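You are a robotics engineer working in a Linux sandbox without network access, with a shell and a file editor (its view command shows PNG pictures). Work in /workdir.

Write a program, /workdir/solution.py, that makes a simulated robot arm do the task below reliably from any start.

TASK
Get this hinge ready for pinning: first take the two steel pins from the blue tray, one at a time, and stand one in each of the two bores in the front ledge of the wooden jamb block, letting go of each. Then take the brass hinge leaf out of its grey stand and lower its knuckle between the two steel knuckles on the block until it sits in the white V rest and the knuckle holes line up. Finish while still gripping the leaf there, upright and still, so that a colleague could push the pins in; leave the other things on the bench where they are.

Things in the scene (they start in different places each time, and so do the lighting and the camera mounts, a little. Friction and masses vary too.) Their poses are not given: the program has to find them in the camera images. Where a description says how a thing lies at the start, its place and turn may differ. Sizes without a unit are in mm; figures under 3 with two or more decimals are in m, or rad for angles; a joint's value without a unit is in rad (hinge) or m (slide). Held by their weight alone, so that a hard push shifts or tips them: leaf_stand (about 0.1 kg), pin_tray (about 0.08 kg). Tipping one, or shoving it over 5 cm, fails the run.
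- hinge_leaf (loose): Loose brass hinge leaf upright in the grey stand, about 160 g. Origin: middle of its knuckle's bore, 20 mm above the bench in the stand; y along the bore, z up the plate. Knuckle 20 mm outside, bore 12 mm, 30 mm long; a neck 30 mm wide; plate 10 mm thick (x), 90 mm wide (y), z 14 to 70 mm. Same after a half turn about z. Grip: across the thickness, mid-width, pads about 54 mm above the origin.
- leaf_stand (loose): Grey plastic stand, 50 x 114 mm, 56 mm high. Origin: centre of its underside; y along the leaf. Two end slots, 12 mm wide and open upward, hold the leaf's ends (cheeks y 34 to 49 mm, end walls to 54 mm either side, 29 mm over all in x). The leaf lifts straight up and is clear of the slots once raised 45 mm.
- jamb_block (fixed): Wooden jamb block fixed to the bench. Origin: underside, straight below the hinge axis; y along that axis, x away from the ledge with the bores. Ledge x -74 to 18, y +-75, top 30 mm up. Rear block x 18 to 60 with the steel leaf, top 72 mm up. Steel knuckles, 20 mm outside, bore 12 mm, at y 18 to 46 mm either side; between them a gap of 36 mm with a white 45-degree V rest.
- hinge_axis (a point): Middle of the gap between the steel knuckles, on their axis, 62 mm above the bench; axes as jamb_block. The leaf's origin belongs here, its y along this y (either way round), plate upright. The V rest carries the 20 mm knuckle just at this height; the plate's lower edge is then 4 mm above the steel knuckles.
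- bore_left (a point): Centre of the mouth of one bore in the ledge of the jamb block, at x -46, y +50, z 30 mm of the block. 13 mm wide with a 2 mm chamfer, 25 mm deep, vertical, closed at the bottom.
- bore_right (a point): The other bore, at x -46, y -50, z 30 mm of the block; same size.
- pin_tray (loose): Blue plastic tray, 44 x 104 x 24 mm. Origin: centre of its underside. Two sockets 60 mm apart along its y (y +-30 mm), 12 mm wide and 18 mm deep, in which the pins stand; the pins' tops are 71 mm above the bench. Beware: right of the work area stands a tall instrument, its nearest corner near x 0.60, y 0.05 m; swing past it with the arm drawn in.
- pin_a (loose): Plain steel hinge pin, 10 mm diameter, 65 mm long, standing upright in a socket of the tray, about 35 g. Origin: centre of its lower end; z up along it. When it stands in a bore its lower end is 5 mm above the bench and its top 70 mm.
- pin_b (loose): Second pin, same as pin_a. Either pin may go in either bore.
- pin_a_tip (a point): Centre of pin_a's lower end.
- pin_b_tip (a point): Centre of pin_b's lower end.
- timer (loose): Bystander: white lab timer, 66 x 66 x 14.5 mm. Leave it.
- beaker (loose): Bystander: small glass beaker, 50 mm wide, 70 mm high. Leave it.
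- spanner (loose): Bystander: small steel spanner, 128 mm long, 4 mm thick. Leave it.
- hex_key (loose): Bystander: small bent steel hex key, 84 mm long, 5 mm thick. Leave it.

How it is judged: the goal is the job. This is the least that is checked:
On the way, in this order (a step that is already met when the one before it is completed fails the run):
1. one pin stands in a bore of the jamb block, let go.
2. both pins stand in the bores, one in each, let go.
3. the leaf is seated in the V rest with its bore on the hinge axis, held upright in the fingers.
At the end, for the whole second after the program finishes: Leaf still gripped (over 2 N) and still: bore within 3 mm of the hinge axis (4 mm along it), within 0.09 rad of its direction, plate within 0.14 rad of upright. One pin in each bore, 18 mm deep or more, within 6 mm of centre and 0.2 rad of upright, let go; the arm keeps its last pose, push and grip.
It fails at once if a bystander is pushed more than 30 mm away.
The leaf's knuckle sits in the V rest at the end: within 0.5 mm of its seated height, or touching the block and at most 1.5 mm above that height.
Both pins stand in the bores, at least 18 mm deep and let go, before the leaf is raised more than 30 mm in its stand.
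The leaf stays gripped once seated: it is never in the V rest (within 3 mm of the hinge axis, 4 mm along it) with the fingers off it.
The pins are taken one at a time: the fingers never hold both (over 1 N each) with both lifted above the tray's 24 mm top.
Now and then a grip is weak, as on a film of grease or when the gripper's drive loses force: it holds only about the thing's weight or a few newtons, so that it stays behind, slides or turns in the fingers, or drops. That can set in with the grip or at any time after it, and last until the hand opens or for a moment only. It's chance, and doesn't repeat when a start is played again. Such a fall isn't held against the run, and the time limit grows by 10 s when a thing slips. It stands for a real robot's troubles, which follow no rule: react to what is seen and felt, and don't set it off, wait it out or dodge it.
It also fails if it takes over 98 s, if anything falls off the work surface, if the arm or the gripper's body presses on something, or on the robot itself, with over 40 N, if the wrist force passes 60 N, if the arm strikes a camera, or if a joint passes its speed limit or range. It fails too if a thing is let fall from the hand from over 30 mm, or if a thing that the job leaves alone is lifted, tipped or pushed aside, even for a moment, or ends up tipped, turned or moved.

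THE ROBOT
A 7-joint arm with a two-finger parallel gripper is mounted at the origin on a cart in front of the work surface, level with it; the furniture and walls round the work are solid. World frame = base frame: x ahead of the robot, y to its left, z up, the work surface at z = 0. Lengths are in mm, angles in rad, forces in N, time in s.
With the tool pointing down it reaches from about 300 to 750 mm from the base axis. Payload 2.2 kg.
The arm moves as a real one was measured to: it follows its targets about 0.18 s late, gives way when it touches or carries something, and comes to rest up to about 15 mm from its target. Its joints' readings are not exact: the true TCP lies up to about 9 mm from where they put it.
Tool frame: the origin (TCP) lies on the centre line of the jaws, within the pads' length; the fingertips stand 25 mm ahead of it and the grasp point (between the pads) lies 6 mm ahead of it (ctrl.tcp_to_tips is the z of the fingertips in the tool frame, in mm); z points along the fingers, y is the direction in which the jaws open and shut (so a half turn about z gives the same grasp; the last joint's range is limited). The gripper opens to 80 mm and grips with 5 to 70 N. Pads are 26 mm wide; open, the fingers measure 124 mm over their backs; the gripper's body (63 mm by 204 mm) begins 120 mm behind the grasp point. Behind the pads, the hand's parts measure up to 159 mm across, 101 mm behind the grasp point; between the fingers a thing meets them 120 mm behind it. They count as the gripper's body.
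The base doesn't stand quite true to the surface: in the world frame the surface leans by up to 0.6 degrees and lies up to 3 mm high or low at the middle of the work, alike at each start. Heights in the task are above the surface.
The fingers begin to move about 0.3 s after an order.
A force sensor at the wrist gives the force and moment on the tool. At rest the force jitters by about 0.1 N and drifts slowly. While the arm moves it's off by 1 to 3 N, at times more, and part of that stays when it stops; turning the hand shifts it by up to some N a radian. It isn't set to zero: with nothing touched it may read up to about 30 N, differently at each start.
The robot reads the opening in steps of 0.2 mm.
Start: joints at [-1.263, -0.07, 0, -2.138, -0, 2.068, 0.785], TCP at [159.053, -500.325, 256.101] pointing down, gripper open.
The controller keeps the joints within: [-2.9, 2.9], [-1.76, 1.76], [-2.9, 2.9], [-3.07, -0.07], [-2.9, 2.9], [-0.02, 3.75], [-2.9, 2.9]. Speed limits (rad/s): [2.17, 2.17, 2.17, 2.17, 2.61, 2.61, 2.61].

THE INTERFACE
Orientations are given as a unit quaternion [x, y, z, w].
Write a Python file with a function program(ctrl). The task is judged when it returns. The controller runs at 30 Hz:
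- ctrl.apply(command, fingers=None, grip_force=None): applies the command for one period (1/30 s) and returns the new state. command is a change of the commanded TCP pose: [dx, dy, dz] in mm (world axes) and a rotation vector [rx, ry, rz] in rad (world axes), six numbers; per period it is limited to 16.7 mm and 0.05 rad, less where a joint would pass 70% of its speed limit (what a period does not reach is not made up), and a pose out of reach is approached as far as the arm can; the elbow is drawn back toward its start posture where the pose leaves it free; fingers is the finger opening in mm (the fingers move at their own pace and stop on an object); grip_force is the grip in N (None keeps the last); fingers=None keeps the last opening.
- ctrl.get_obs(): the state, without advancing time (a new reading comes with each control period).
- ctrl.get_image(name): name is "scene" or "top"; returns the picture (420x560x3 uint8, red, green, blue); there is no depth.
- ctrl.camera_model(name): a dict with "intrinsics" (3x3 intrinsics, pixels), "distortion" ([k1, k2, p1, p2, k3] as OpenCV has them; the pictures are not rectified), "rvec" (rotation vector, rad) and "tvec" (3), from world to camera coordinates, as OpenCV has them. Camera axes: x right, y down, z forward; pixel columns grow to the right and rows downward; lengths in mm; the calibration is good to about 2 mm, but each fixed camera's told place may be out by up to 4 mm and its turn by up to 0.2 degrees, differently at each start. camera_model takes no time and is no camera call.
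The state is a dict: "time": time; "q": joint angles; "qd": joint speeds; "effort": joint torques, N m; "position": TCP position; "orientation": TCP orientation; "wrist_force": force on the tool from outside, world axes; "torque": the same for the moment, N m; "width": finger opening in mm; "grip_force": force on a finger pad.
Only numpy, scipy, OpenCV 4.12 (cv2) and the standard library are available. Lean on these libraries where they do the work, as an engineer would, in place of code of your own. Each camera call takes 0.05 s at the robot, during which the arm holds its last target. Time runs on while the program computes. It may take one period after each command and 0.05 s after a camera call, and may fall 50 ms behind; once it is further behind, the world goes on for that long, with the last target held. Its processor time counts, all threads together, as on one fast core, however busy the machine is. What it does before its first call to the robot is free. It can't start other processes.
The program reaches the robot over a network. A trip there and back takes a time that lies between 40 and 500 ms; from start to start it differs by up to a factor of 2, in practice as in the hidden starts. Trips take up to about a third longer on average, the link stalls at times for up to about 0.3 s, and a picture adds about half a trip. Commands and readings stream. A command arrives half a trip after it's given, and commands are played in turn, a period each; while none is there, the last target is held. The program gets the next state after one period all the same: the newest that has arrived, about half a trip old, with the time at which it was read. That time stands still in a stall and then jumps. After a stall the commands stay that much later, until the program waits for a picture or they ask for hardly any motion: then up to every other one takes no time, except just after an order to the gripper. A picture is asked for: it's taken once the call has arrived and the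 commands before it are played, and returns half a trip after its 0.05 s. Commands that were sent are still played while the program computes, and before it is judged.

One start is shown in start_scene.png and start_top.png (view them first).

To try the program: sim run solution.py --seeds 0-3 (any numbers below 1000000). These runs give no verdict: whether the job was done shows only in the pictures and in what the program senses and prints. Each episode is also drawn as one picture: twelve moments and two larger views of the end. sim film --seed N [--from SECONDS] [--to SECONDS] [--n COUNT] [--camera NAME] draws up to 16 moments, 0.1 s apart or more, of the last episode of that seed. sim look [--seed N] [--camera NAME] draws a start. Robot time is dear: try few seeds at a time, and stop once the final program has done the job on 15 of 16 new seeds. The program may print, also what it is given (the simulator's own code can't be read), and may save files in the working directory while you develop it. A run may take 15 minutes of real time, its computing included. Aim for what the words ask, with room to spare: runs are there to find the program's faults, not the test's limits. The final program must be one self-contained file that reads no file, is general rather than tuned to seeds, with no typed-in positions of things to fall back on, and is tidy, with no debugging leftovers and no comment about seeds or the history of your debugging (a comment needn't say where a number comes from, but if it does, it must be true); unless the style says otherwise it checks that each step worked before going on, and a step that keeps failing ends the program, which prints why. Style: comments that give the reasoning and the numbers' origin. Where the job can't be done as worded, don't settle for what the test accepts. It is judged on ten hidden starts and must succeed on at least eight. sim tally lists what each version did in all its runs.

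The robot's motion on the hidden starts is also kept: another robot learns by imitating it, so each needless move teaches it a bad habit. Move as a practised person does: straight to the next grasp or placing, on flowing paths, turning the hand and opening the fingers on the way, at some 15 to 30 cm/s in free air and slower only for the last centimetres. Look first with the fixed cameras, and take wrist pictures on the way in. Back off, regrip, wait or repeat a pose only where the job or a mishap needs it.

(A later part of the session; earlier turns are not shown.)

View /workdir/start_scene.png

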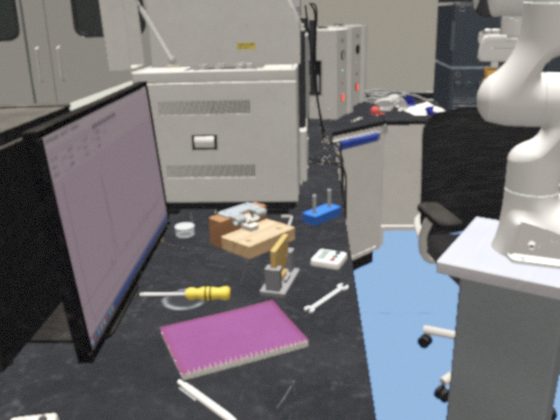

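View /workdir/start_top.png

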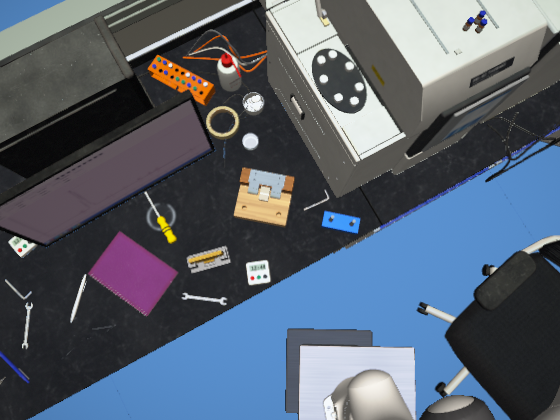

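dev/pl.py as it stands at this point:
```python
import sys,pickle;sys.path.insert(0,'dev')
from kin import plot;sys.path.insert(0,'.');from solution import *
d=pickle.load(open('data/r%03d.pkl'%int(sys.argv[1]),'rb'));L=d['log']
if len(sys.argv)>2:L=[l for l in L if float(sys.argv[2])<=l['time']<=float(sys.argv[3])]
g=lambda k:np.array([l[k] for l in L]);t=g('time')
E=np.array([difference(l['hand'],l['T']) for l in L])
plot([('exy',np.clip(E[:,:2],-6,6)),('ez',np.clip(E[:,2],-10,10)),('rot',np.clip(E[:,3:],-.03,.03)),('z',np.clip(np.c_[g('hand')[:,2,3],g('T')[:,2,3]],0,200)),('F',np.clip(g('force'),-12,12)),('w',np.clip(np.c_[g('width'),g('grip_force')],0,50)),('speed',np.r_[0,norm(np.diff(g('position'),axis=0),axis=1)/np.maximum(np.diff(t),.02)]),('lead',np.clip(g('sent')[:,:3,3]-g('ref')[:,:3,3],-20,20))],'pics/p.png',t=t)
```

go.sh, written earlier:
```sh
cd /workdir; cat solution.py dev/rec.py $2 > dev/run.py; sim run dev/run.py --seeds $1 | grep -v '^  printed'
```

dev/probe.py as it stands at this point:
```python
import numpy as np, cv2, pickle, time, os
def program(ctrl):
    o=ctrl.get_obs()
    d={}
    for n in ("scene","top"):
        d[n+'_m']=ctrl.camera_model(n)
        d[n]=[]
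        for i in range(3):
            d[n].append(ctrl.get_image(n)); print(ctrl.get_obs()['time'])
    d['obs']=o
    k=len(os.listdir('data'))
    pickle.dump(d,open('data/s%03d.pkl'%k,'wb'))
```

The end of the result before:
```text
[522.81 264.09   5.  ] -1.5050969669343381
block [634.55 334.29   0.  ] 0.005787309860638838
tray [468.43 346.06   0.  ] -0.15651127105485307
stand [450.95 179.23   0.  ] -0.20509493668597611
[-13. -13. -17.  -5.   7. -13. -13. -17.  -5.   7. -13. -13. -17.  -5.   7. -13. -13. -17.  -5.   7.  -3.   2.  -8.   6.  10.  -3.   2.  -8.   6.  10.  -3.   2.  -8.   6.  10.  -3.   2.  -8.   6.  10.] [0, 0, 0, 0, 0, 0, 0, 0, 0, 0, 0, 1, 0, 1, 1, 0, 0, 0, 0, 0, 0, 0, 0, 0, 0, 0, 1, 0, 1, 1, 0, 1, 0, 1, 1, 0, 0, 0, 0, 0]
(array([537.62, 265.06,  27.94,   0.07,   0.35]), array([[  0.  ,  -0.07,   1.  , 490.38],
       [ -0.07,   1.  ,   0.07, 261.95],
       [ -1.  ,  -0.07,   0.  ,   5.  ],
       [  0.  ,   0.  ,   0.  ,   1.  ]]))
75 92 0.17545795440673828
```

```bash
cd /workdir && sim look --seed 1 --camera top; ls -t pics | head -3; OMP_NUM_THREADS=1 python3 dev/plan.py | grep 'LEAF\|PIN\|FAIL' | cut -c1-250
```

```text
picture: /workdir/pics/look_68.png
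look_68.png
p.png
film_32_24.png
3 4.2s z253 12/12 | 1.4s z149 20/31 | 1.5s z111 6/29 | 1.6s z149 20/88 | 3.1s z137 6/7 | 3.8s z182 8/9 | LEAF[  0. -30.  69.] [ 75. -20.  92.] spd 0.44 lim 0.43 cpu 0.05 0.03
9 3.7s z253 38/38 | 1.6s z149 20/99 | 1.6s z111 5/117 | 1.6s z149 20/113 | 1.8s z126 6/11 | 1.9s z171 8/11 | LEAF[ 0.  0. 57.] [ 96. -16.  97.] spd 0.38 lim 0.45 cpu 0.00 0.04
11 4.0s z253 40/43 | 1.6s z149 18/18 | PIN[ 0.  0. 30.] | 1.6s z111 5/15 | 1.4s z149 20/91 | 3.7s z137 6/7 | 4.0s z206 7/7 | LEAF[  0. -30.  69.] [ 63. -20.  82.] spd 0.55 lim 0.41 cpu 0.06 0.04
16 3.9s z253 20/20 | 1.8s z149 20/20 | PIN[ 0.  0. 30.] | 1.8s z111 5/17 | 1.6s z149 20/84 | 1.9s z126 6/24 | 2.1s z171 8/24 spd 0.56 lim 0.50 cpu 0.01 0.05
18 4.3s z253 16/16 | 1.8s z149 14/14 | PIN[45.  0.  0.] | 2.0s z112 5/29 | 2.0s z149 16/29 | PIN[ 0. 12.  0.] | 1.8s z126 3/107 | 2.1s z171 8/68 spd 0.54 lim 0.50 cpu 0.01 0.05
21 3.7s z253 8/8 | 2.2s z149 10/10 | PIN[ 0. 12.  0.] | 2.0s z112 3/34 | 2.4s z149 18/34 | PIN[ 0. 12.  0.] | 2.1s z126 3/58 | 2.1s z171 8/104 spd 0.46 lim 0.52 cpu 0.02 0.04
27 4.5s z253 18/18 | 1.4s z149 21/48 | 1.8s z111 6/10 | 2.3s z149 10/10 | PIN[15.  0.  0.] | 2.3s z126 6/86 | 1.7s z171 8/86 spd 0.54 lim 0.51 cpu 0.01 0.04
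29 4.3s z253 41/62 | 1.4s z149 20/21 | PIN[  0.   0. -15.] | 1.7s z111 5/16 | 1.8s z149 20/53 | 2.2s z126 6/65 | 2.6s z171 8/64 spd 0.52 lim 0.49 cpu 0.01 0.04
32 3.7s z253 33/33 | 1.6s z149 20/38 | 1.7s z111 6/88 | 1.9s z149 19/19 | PIN[ 0.  0. 30.] | 2.5s z126 5/12 | 1.9s z171 8/18 spd 0.51 lim 0.51 cpu 0.01 0.03
33 4.7s z253 29/36 | 1.9s z149 15/34 | 1.7s z111 6/76 | 2.1s z149 15/76 | 2.5s z126 6/11 | 2.3s z171 8/9 | LEAF[ 0.  0. 57.] [ 72. -28.  84.] spd 0.43 lim 0.47 cpu 0.02 0.03
34 3.7s z253 37/37 | 1.7s z149 20/73 | 1.8s z111 5/73 | 1.7s z149 20/62 | 1.8s z126 6/12 | 1.9s z171 8/12 | LEAF[ 0.  0. 57.] [96. -4. 96.] spd 0.50 lim 0.48 cpu 0.00 0.03
49 4.6s z253 30/30 | 1.8s z149 20/27 | 1.8s z111 6/47 | 2.0s z149 14/47 | 2.1s z126 5/10 | 2.0s z171 8/10 | LEAF[ 0. 20. 57.] [90. 28. 96.] spd 0.63 lim 0.51 cpu 0.01 0.04
51 3.7s z253 21/21 | 2.1s z149 20/60 | 2.1s z111 6/96 | 2.3s z149 15/15 | PIN[  0.   0. -15.] | 1.7s z126 5/13 | 1.8s z171 8/82 spd 0.49 lim 0.49 cpu 0.00 0.04
52 4.1s z253 27/27 | 1.5s z149 22/29 | 1.6s z111 6/26 | 1.5s z149 20/101 | 2.9s z126 6/11 | 3.0s z171 8/11 | LEAF[-0.  0. 57.] [ 60. -24.  78.] spd 0.52 lim 0.42 cpu 0.04 0.04
70 4.2s z253 41/59 | 1.4s z148 20/94 | 1.7s z111 6/74 | 2.0s z149 16/40 | 2.8s z136 5/15 | 3.5s z181 7/13 | LEAF[ -0. -30.  68.] [ 60.  -8. 102.] spd 0.49 lim 0.41 cpu 0.04 0.04
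74 3.7s z253 44/44 | 1.4s z149 20/51 | 1.8s z111 5/51 | 1.5s z149 20/100 | 1.8s z136 6/11 | 2.3s z181 7/11 | LEAF[  0. -30.  68.] [102.  -8.  96.] spd 0.42 lim 0.50 cpu 0.01 0.04
77 4.0s z253 42/47 | 1.7s z149 20/53 | 1.7s z111 6/51 | 1.5s z149 20/115 | 2.9s z126 6/17 | 2.7s z171 8/8 | LEAF[-0.  0. 57.] [ 60. -28.  84.] spd 0.51 lim 0.43 cpu 0.04 0.04
78 4.1s z253 32/32 | 1.5s z149 20/57 | 1.6s z111 6/55 | 1.5s z149 20/94 | 2.2s z126 5/12 | 2.4s z171 8/12 | LEAF[ 0. -0. 57.] [ 78.  16. 102.] spd 0.46 lim 0.51 cpu 0.00 0.04
79 4.8s z253 27/28 | 1.9s z149 15/25 | 1.7s z111 6/51 | 2.1s z149 20/51 | 2.5s z126 6/11 | 1.9s z171 8/11 | LEAF[ 0. 10. 57.] [78. 36. 78.] spd 0.60 lim 0.51 cpu 0.00 0.03
```

```bash
cd /workdir && for s in $(seq 1 15); do sim look --seed $s --camera top | awk '{print $2}'; done > /tmp/looks; python3 - <<'EOF'
import pickle,cv2,numpy as np
fs=open('/tmp/looks').read().split()
for k in (3,11):
    a=pickle.load(open('data/s%03d.pkl'%k,'rb'))['top'][0][...,::-1].astype(float)
    e=[abs(cv2.resize(cv2.imread(f),(560,420))-a).mean() for f in fs];print(k,np.argmin(e)+1,np.round(e,1))
EOF
```

```text
3 3 [23.8 19.5  0.4 31.3 26.3 28.7 28.8 34.1 35.  35.9 25.3 23.7 18.8 25.8
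 30.8]
11 12 [26.  25.5 23.7 31.  25.5 24.3 25.1 36.4 27.5 43.  25.5  0.4 26.  27.6
 27. ]
```

```bash
cd /workdir && bash dev/go.sh 12,49,79,18
```

```text
seed 12: ran (25.9 s, 0.61 s of it while the program computed)
  peaks (forces smoothed over 0.04 s; joint_speed as a share of its limit): {'wrist_N': 7.05, 'joint_speed': 0.57}
    4.9 look True [1.26 0.68 2.07]
    6.7 closed [-0.45 -0.56 62.55] [505.14 253.8   69.     2.23   0.  ] 6.840000000000001
    9.4 lower short 1.2 xy [-0.26 -0.54] F [ 0.29 -0.22 -0.29] maxF 0.9
    11.8 closed [ 1.27  0.45 60.42] [518.17 312.37  69.     2.23   0.  ] 7.011000000000001
    14.2 lower short 1.1 xy [-0.13 -0.46] F [0.02 0.02 0.68] maxF 1.7
    19.1 closed [ 6.64  0.69 72.74] [515.46  61.21  88.94   1.09  -0.35] 8.037
    24.3 lower short 6.1 xy [ 1.22 -1.45] F [-1.16 -1.33  7.34] maxF 7.3
    24.3 sight_leaf [-1.1  -1.39 -1.02]
    24.3 leaf_error [ 1.79 -1.34  0.02] -0.0
    24.3 leaf_error [ 1.79 -1.34  0.02] -0.0
    Done: both pins stand in their bores and the leaf is held in the V rest.
    data/r013.pkl
seed 49: ran (23.41 s, 0.56 s of it while the program computed)
  peaks (forces smoothed over 0.04 s; joint_speed as a share of its limit): {'wrist_N': 6.84, 'joint_speed': 0.54}
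    5.3 look True [ 0.66 -0.01  0.12]
    6.9 closed [-0.25 -0.19 61.94] [540.67 421.62  69.     2.21   0.  ] 6.840000000000001
    9.8 lower short 1.3 xy [-0.52  0.05] F [-0.11 -0.1  -0.4 ] maxF 0.9
    12.8 closed [-1.14 -1.09 61.93] [548.76 362.16  69.     2.21   0.  ] 6.840000000000001
    15.6 lower short 1.3 xy [-0.14 -0.02] F [ 0.1  -0.7  -0.22] maxF 0.6
    18.2 closed [19.21  0.52 51.73] [503.22  47.85  77.     1.57   0.56] 7.866
    21.5 lower short 5.7 xy [0.55 1.16] F [-0.63  0.79  6.33] maxF 6.3
    21.5 sight_leaf [-6.06  0.57 -4.51]
    21.5 leaf_error [ 1.05  0.97 -0.36] 0.006
    21.5 leaf_error [ 1.05  0.97 -0.36] 0.006
    Done: both pins stand in their bores and the leaf is held in the V rest.
    data/r014.pkl
seed 79: ran (23.72 s, 0.52 s of it while the program computed)
  peaks (forces smoothed over 0.04 s; joint_speed as a share of its limit): {'wrist_N': 6.65, 'joint_speed': 0.54}
    5.6 look True [-0.4   0.16 -0.89]
    7.1 closed [-0.07 -0.24 61.64] [499.95 482.    69.     2.23   0.  ] 7.182
    10.0 lower short 1.2 xy [-0.29  0.58] F [-0.31 -0.12  0.08] maxF 1.6
    12.8 closed [-1.62 -0.97 61.31] [502.25 422.04  69.     2.23   0.  ] 6.840000000000001
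    15.7 lower short 1.2 xy [-0.2  -0.07] F [ 0.18  0.23 -0.52] maxF 0.2
    18.7 closed [23.54  0.36 50.06] [515.23  77.04  77.     1.33   0.63] 7.866
    22.2 lower short 5.6 xy [ 1.68 -1.37] F [-0.28  1.14  6.47] maxF 6.5
    22.2 sight_leaf [-2.8  -1.65 -0.55]
    22.2 leaf_error [ 2.41 -1.12 -0.46] 0.003
    22.2 leaf_error [ 2.41 -1.12 -0.46] 0.003
    Done: both pins stand in their bores and the leaf is held in the V rest.
    data/r015.pkl
       grip change t=15.2 F=16.7 w=6.2 z=95
       grip change t=15.2 F=6.1 w=7.9 z=94
seed 18: ran (21.99 s, 0.53 s of it while the program computed)
  peaks (forces smoothed over 0.04 s; joint_speed as a share of its limit): {'wrist_N': 9.03, 'joint_speed': 0.47}
    4.9 look True [0.76 0.59 1.68]
    6.7 closed [-0.16 -0.52 62.3 ] [492.53  14.11  69.     2.66   0.  ] 7.011000000000001
    9.3 lower short 1.4 xy [-0.35  0.12] F [-0.37  0.63  1.37] maxF 1.6
    11.5 closed [-0.25  0.41 60.67] [504.79  72.84  69.     2.13   0.  ] 7.011000000000001
    14.8 lower short 1.1 xy [-0.89  0.59] F [-0.46 -0.04 -0.78] maxF 0.8
    17.1 side None False
    17.1 closed [ 0.15 -0.05 54.88] [419.91 380.28  77.     1.72   0.  ] 7.866
    20.4 lower short 5.6 xy [-0.19 -0.7 ] F [-2.96 -0.13  8.47] maxF 8.5
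    20.4 sight_leaf [-0.98 -0.77 -1.91]
    20.4 leaf_error [ 0.03 -0.96 -0.36] 0.004
    20.4 leaf_error [ 0.03 -0.96 -0.36] 0.004
    Done: both pins stand in their bores and the leaf is held in the V rest.
    data/r012.pkl
seed 12 drawn, picture: /workdir/pics/film_36_12.png
seed 18 drawn, picture: /workdir/pics/film_36_18.png
seed 49 drawn, picture: /workdir/pics/film_36_49.png
seed 79 drawn, picture: /workdir/pics/film_36_79.png
4 run
```

View /workdir/pics/film_36_12.png

View /workdir/pics/film_36_79.png

```bash
cd /workdir && sim tally | tail -2; python3 dev/pl.py 13 14 26
```

View /workdir/pics/p.png

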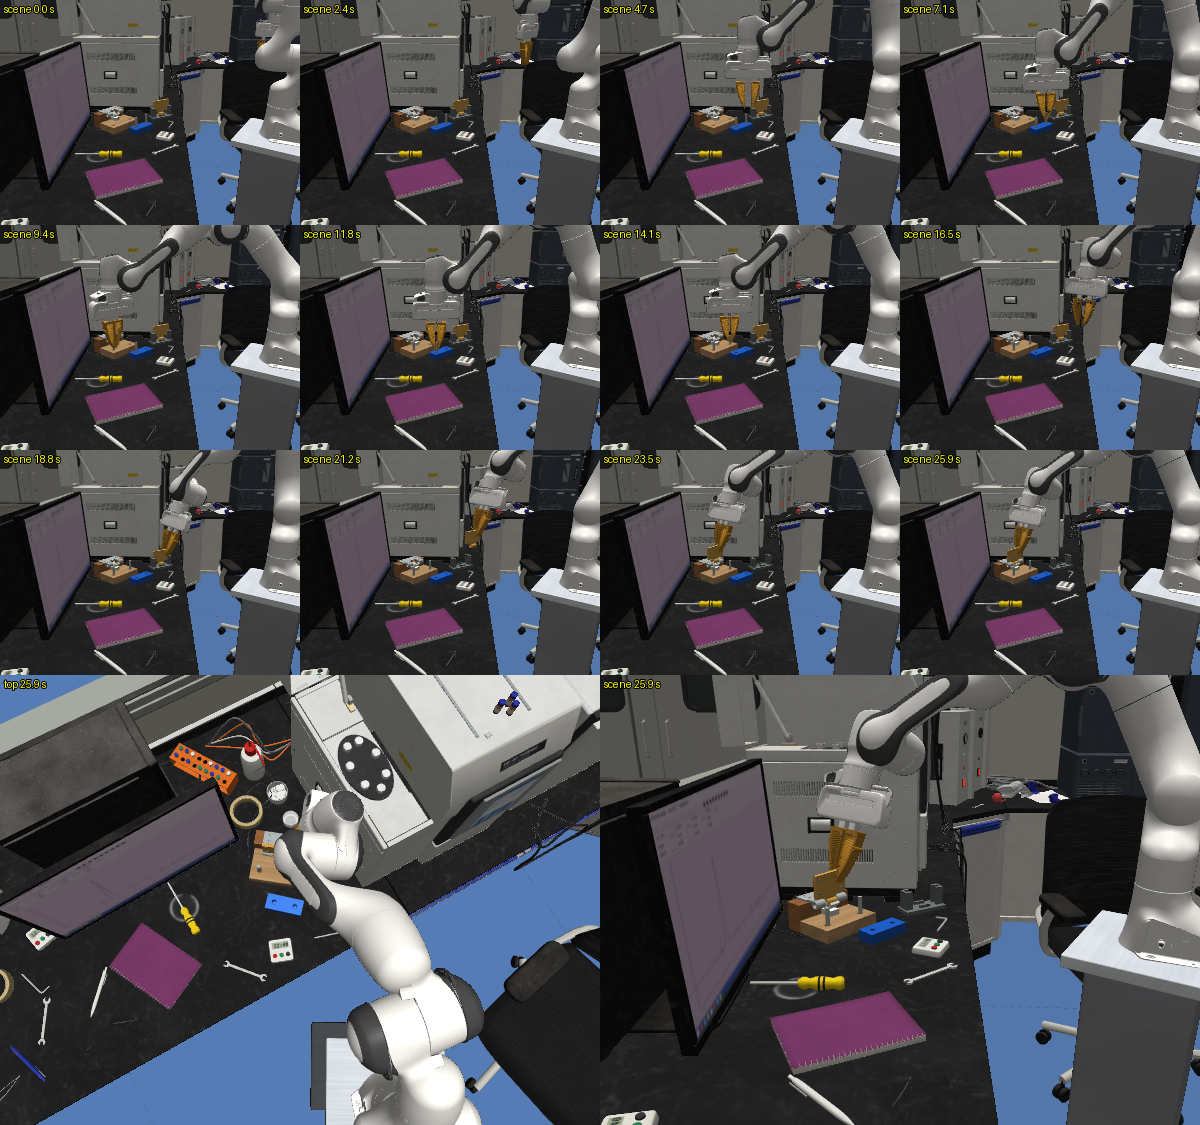

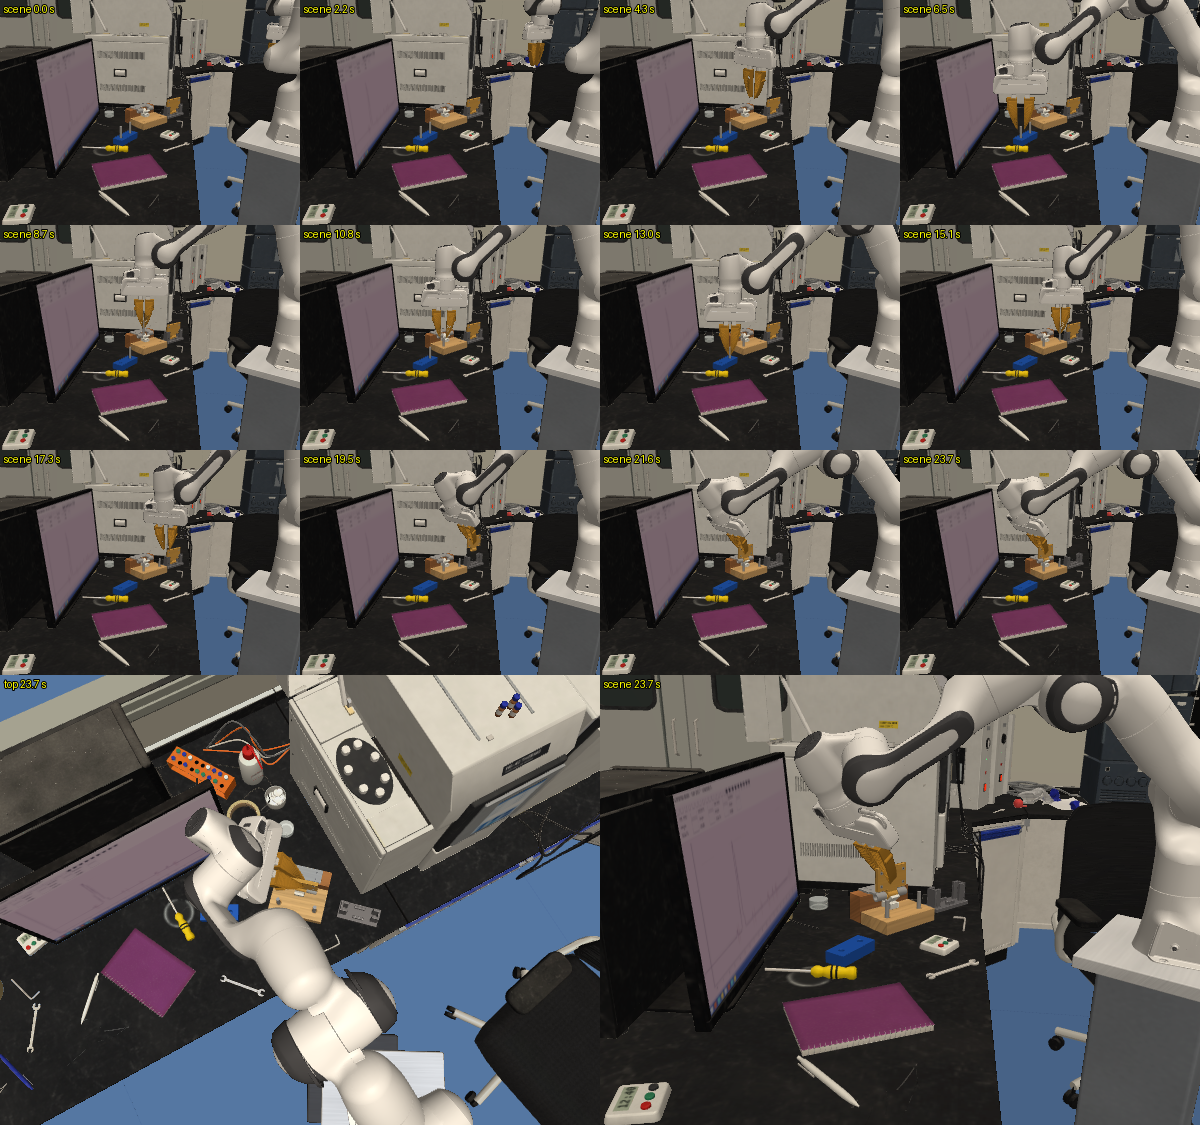

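```text
version 11, dev/run.py: 4 runs, on seeds 12,18,49,79; peak wrist force 9 N, highest fall 0 mm, largest shift of a thing to be left alone 3 mm
The program as it stands hasn't run.
```

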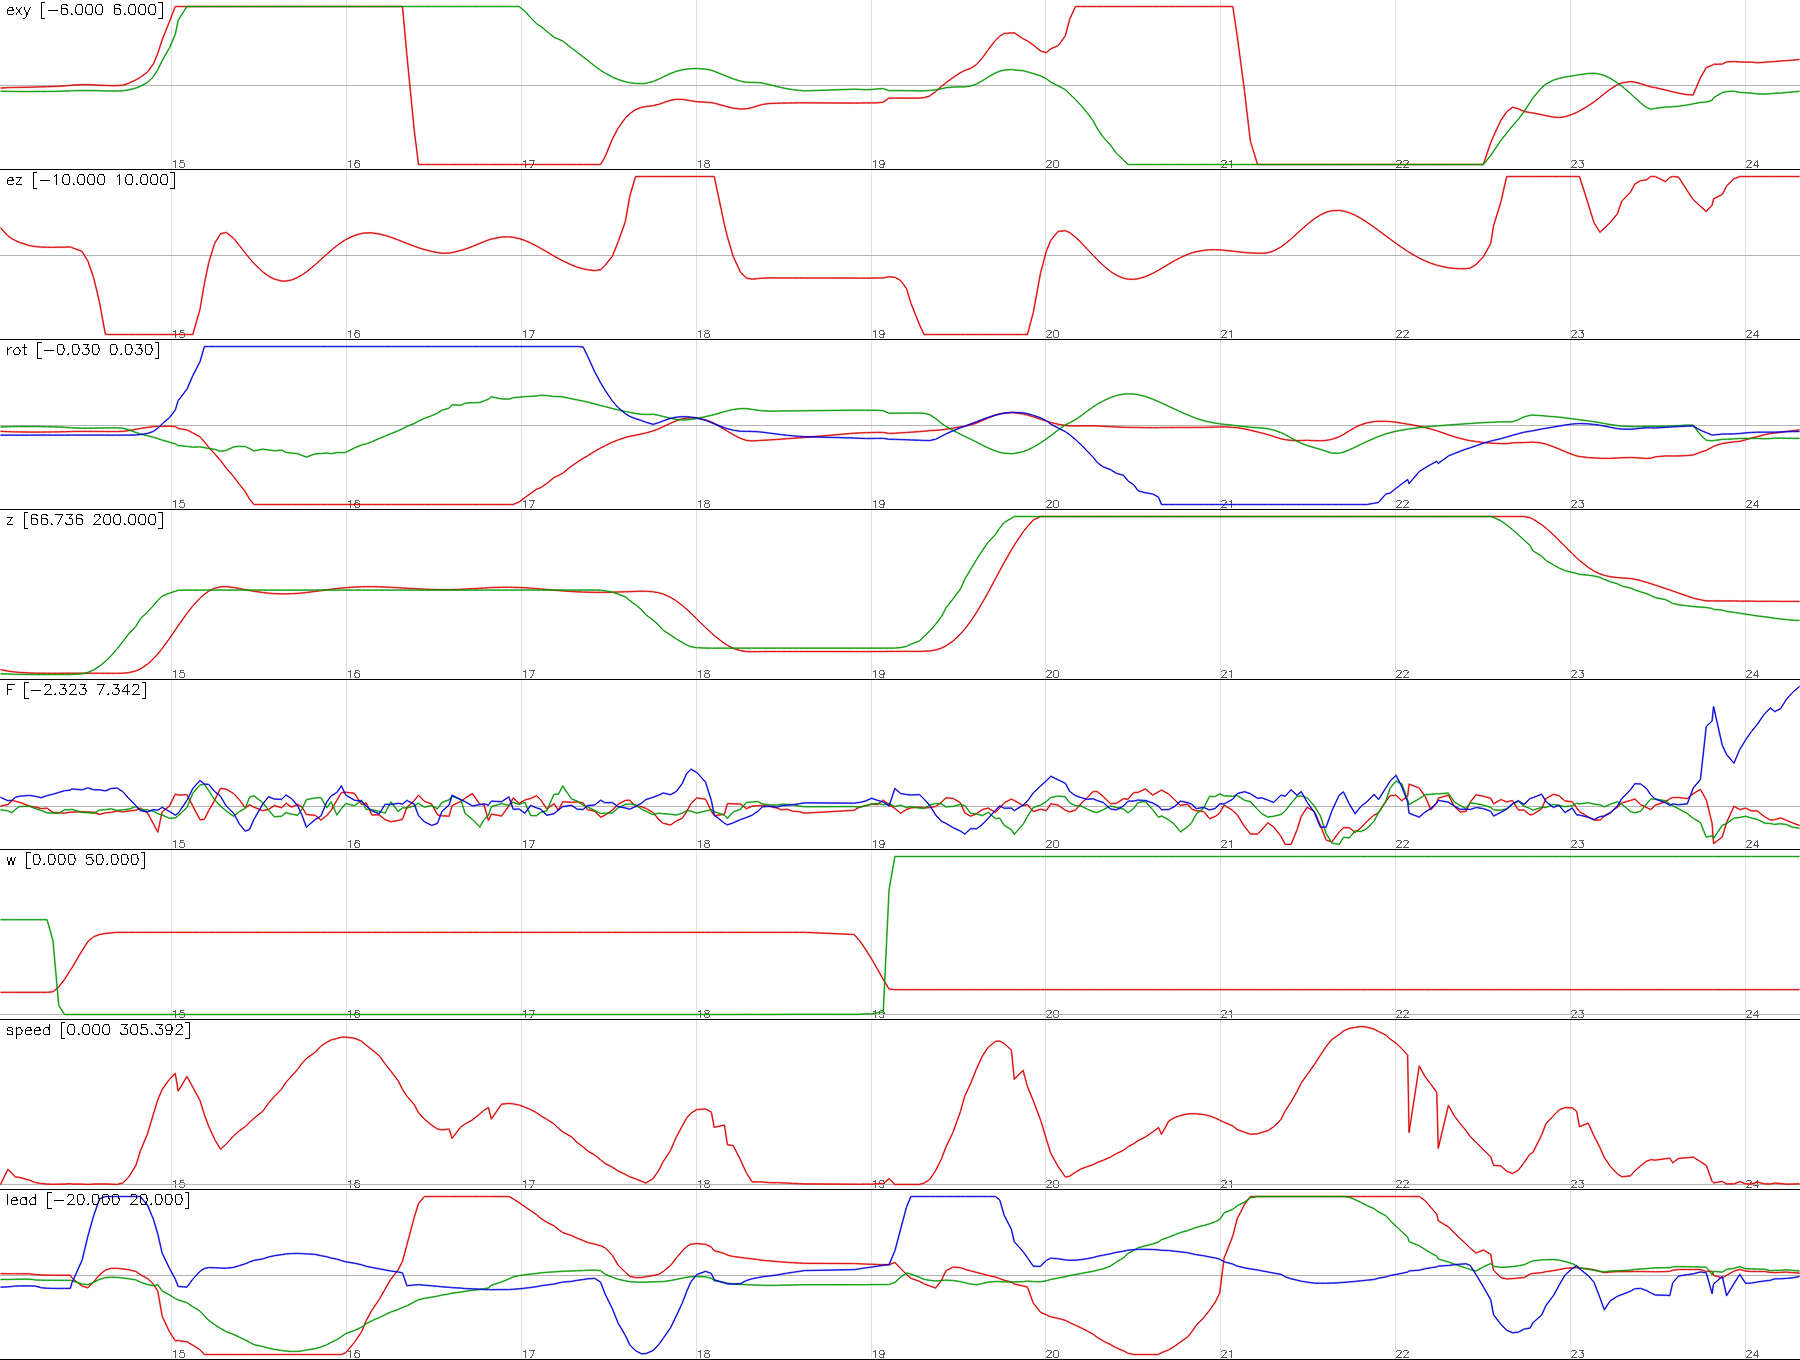

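```bash
cd /workdir && cat > dev/lift.py <<'EOF'
import sys,pickle,numpy as np
np.set_printoptions(precision=1,suppress=True,linewidth=220)
for n in sys.argv[1:]:
    L=pickle.load(open('data/r%03d.pkl'%int(n),'rb'))['log']
    g=np.array([l['grip_force']>15 for l in L]);P=np.array([l['hand'][:3,3] for l in L]);R=np.array([l['hand'][:3,:3] for l in L]);T=np.array([l['T'][:3,3] for l in L])
    st=np.flatnonzero(g[1:]&~g[:-1])+1
    for k,i in enumerate(st):
        r=P[i,:2]/np.linalg.norm(P[i,:2]);M=np.array([r,[-r[1],r[0]]])
        tip=P+R[:,:,2]*50
        hs=(5,10,18,30) if k<2 else (10,20,30,40,50)
        o=[]
        for h in hs:
            j=i+np.argmax(P[i:,2]-P[i,2]>h);o.append(M@(tip[j,:2]-tip[i,:2]))
        print(n,k,'off',M@(P[i,:2]-T[i,:2]),'rad',np.array(o)[:,0],'tan',np.array(o)[:,1])
EOF
python3 dev/lift.py 6 7 8 9 12 13 14 15
```

```text
6 0 off [-0.6  0.8] rad [1.2 1.3 1.5 2.4] tan [-0.7 -0.7 -0.8 -1.2]
6 1 off [-1.5  1. ] rad [0.5 1.5 2.3 3.7] tan [-0.3 -1.  -1.4 -1.9]
6 2 off [ 1.1 -2.3] rad [0.6 1.5 2.1 2.5 2.7] tan [2.6 3.1 3.3 3.6 3.9]
7 0 off [0.5 0.1] rad [0.8 0.9 1.  1.5] tan [-0.6 -0.8 -1.1 -1.6]
7 1 off [ 1.6 -0.3] rad [-0.4 -0.4 -0.3  0.2] tan [-0.2 -0.3 -0.5 -0.8]
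7 2 off [ 0.9 -0.3] rad [1.4 2.3 2.7 3.6 4. ] tan [ 0.8  0.8  0.6  0.1 -0.2]
8 0 off [0.3 0.5] rad [0.8 1.  1.3 2. ] tan [-0.8 -1.3 -1.5 -2. ]
8 1 off [-1.2  0.1] rad [ 2.  -0.6 -0.7 -2.3] tan [  6.  113.3 113.2 111.7]
8 2 off [ 1.  -0.1] rad [0.3 0.5 1.  1.1 0.9] tan [-0.5 -0.7 -1.1 -1.4 -1.8]
8 3 off [ 0.2 -0.2] rad [0.6 0.9 1.9 2.6 3.4] tan [0.3 0.4 0.7 0.8 0.9]
9 0 off [0.3 0.3] rad [1.1 1.3 1.5 1.9] tan [-0.7 -1.1 -1.3 -1.7]
9 1 off [1.3 0.9] rad [-0.5 -0.6 -0.3  0.1] tan [-0.1 -0.2 -0.4 -0.6]
9 2 off [-0.3  1. ] rad [1.2 1.8 2.4 3.6 4.1] tan [-2.3 -3.2 -3.7 -4.  -4.1]
12 0 off [0.1 0.5] rad [0.6 0.9 1.4 2.2] tan [-1.1 -1.5 -1.9 -2.2]
12 1 off [-0.4  0.2] rad [1.  1.4 2.1 3.3] tan [0.2 0.3 0.5 0.9]
12 2 off [ 0.  -0.1] rad [1.  2.1 2.6 3.  3.4] tan [-0.5 -1.1 -1.4 -1.6 -1.9]
13 0 off [0.5 0.5] rad [0.7 0.9 1.2 2.1] tan [-1.2 -1.7 -2.  -2.5]
13 1 off [-0.3 -1.1] rad [1.1 1.4 2.  3.1] tan [0.1 0.1 0.1 0.2]
13 2 off [-1.  -0.3] rad [2.3 2.7 3.  3.6 5.1] tan [0.2 0.2 0.4 0.6 1.2]
14 0 off [0.2 0.3] rad [1.  1.1 1.6 2. ] tan [-0.7 -0.9 -1.4 -1.8]
14 1 off [0.9 1. ] rad [0.1 0.2 0.4 0.8] tan [-0.1 -0.2 -0.3 -0.5]
14 2 off [-0.4  1. ] rad [1.2 2.  3.3 3.9 4.4] tan [-1.7 -3.1 -3.8 -4.  -4. ]
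15 0 off [0.3 0.1] rad [1.  1.1 1.3 1.8] tan [-0.5 -0.7 -1.1 -1.6]
15 1 off [1.  1.2] rad [0.5 0.5 0.7 0.9] tan [-0.2 -0.3 -0.5 -0.7]
15 2 off [-0.2  0.4] rad [1.2 2.1 2.5 3.5 3.8] tan [-0.2 -0.9 -1.2 -1.8 -2. ]
```

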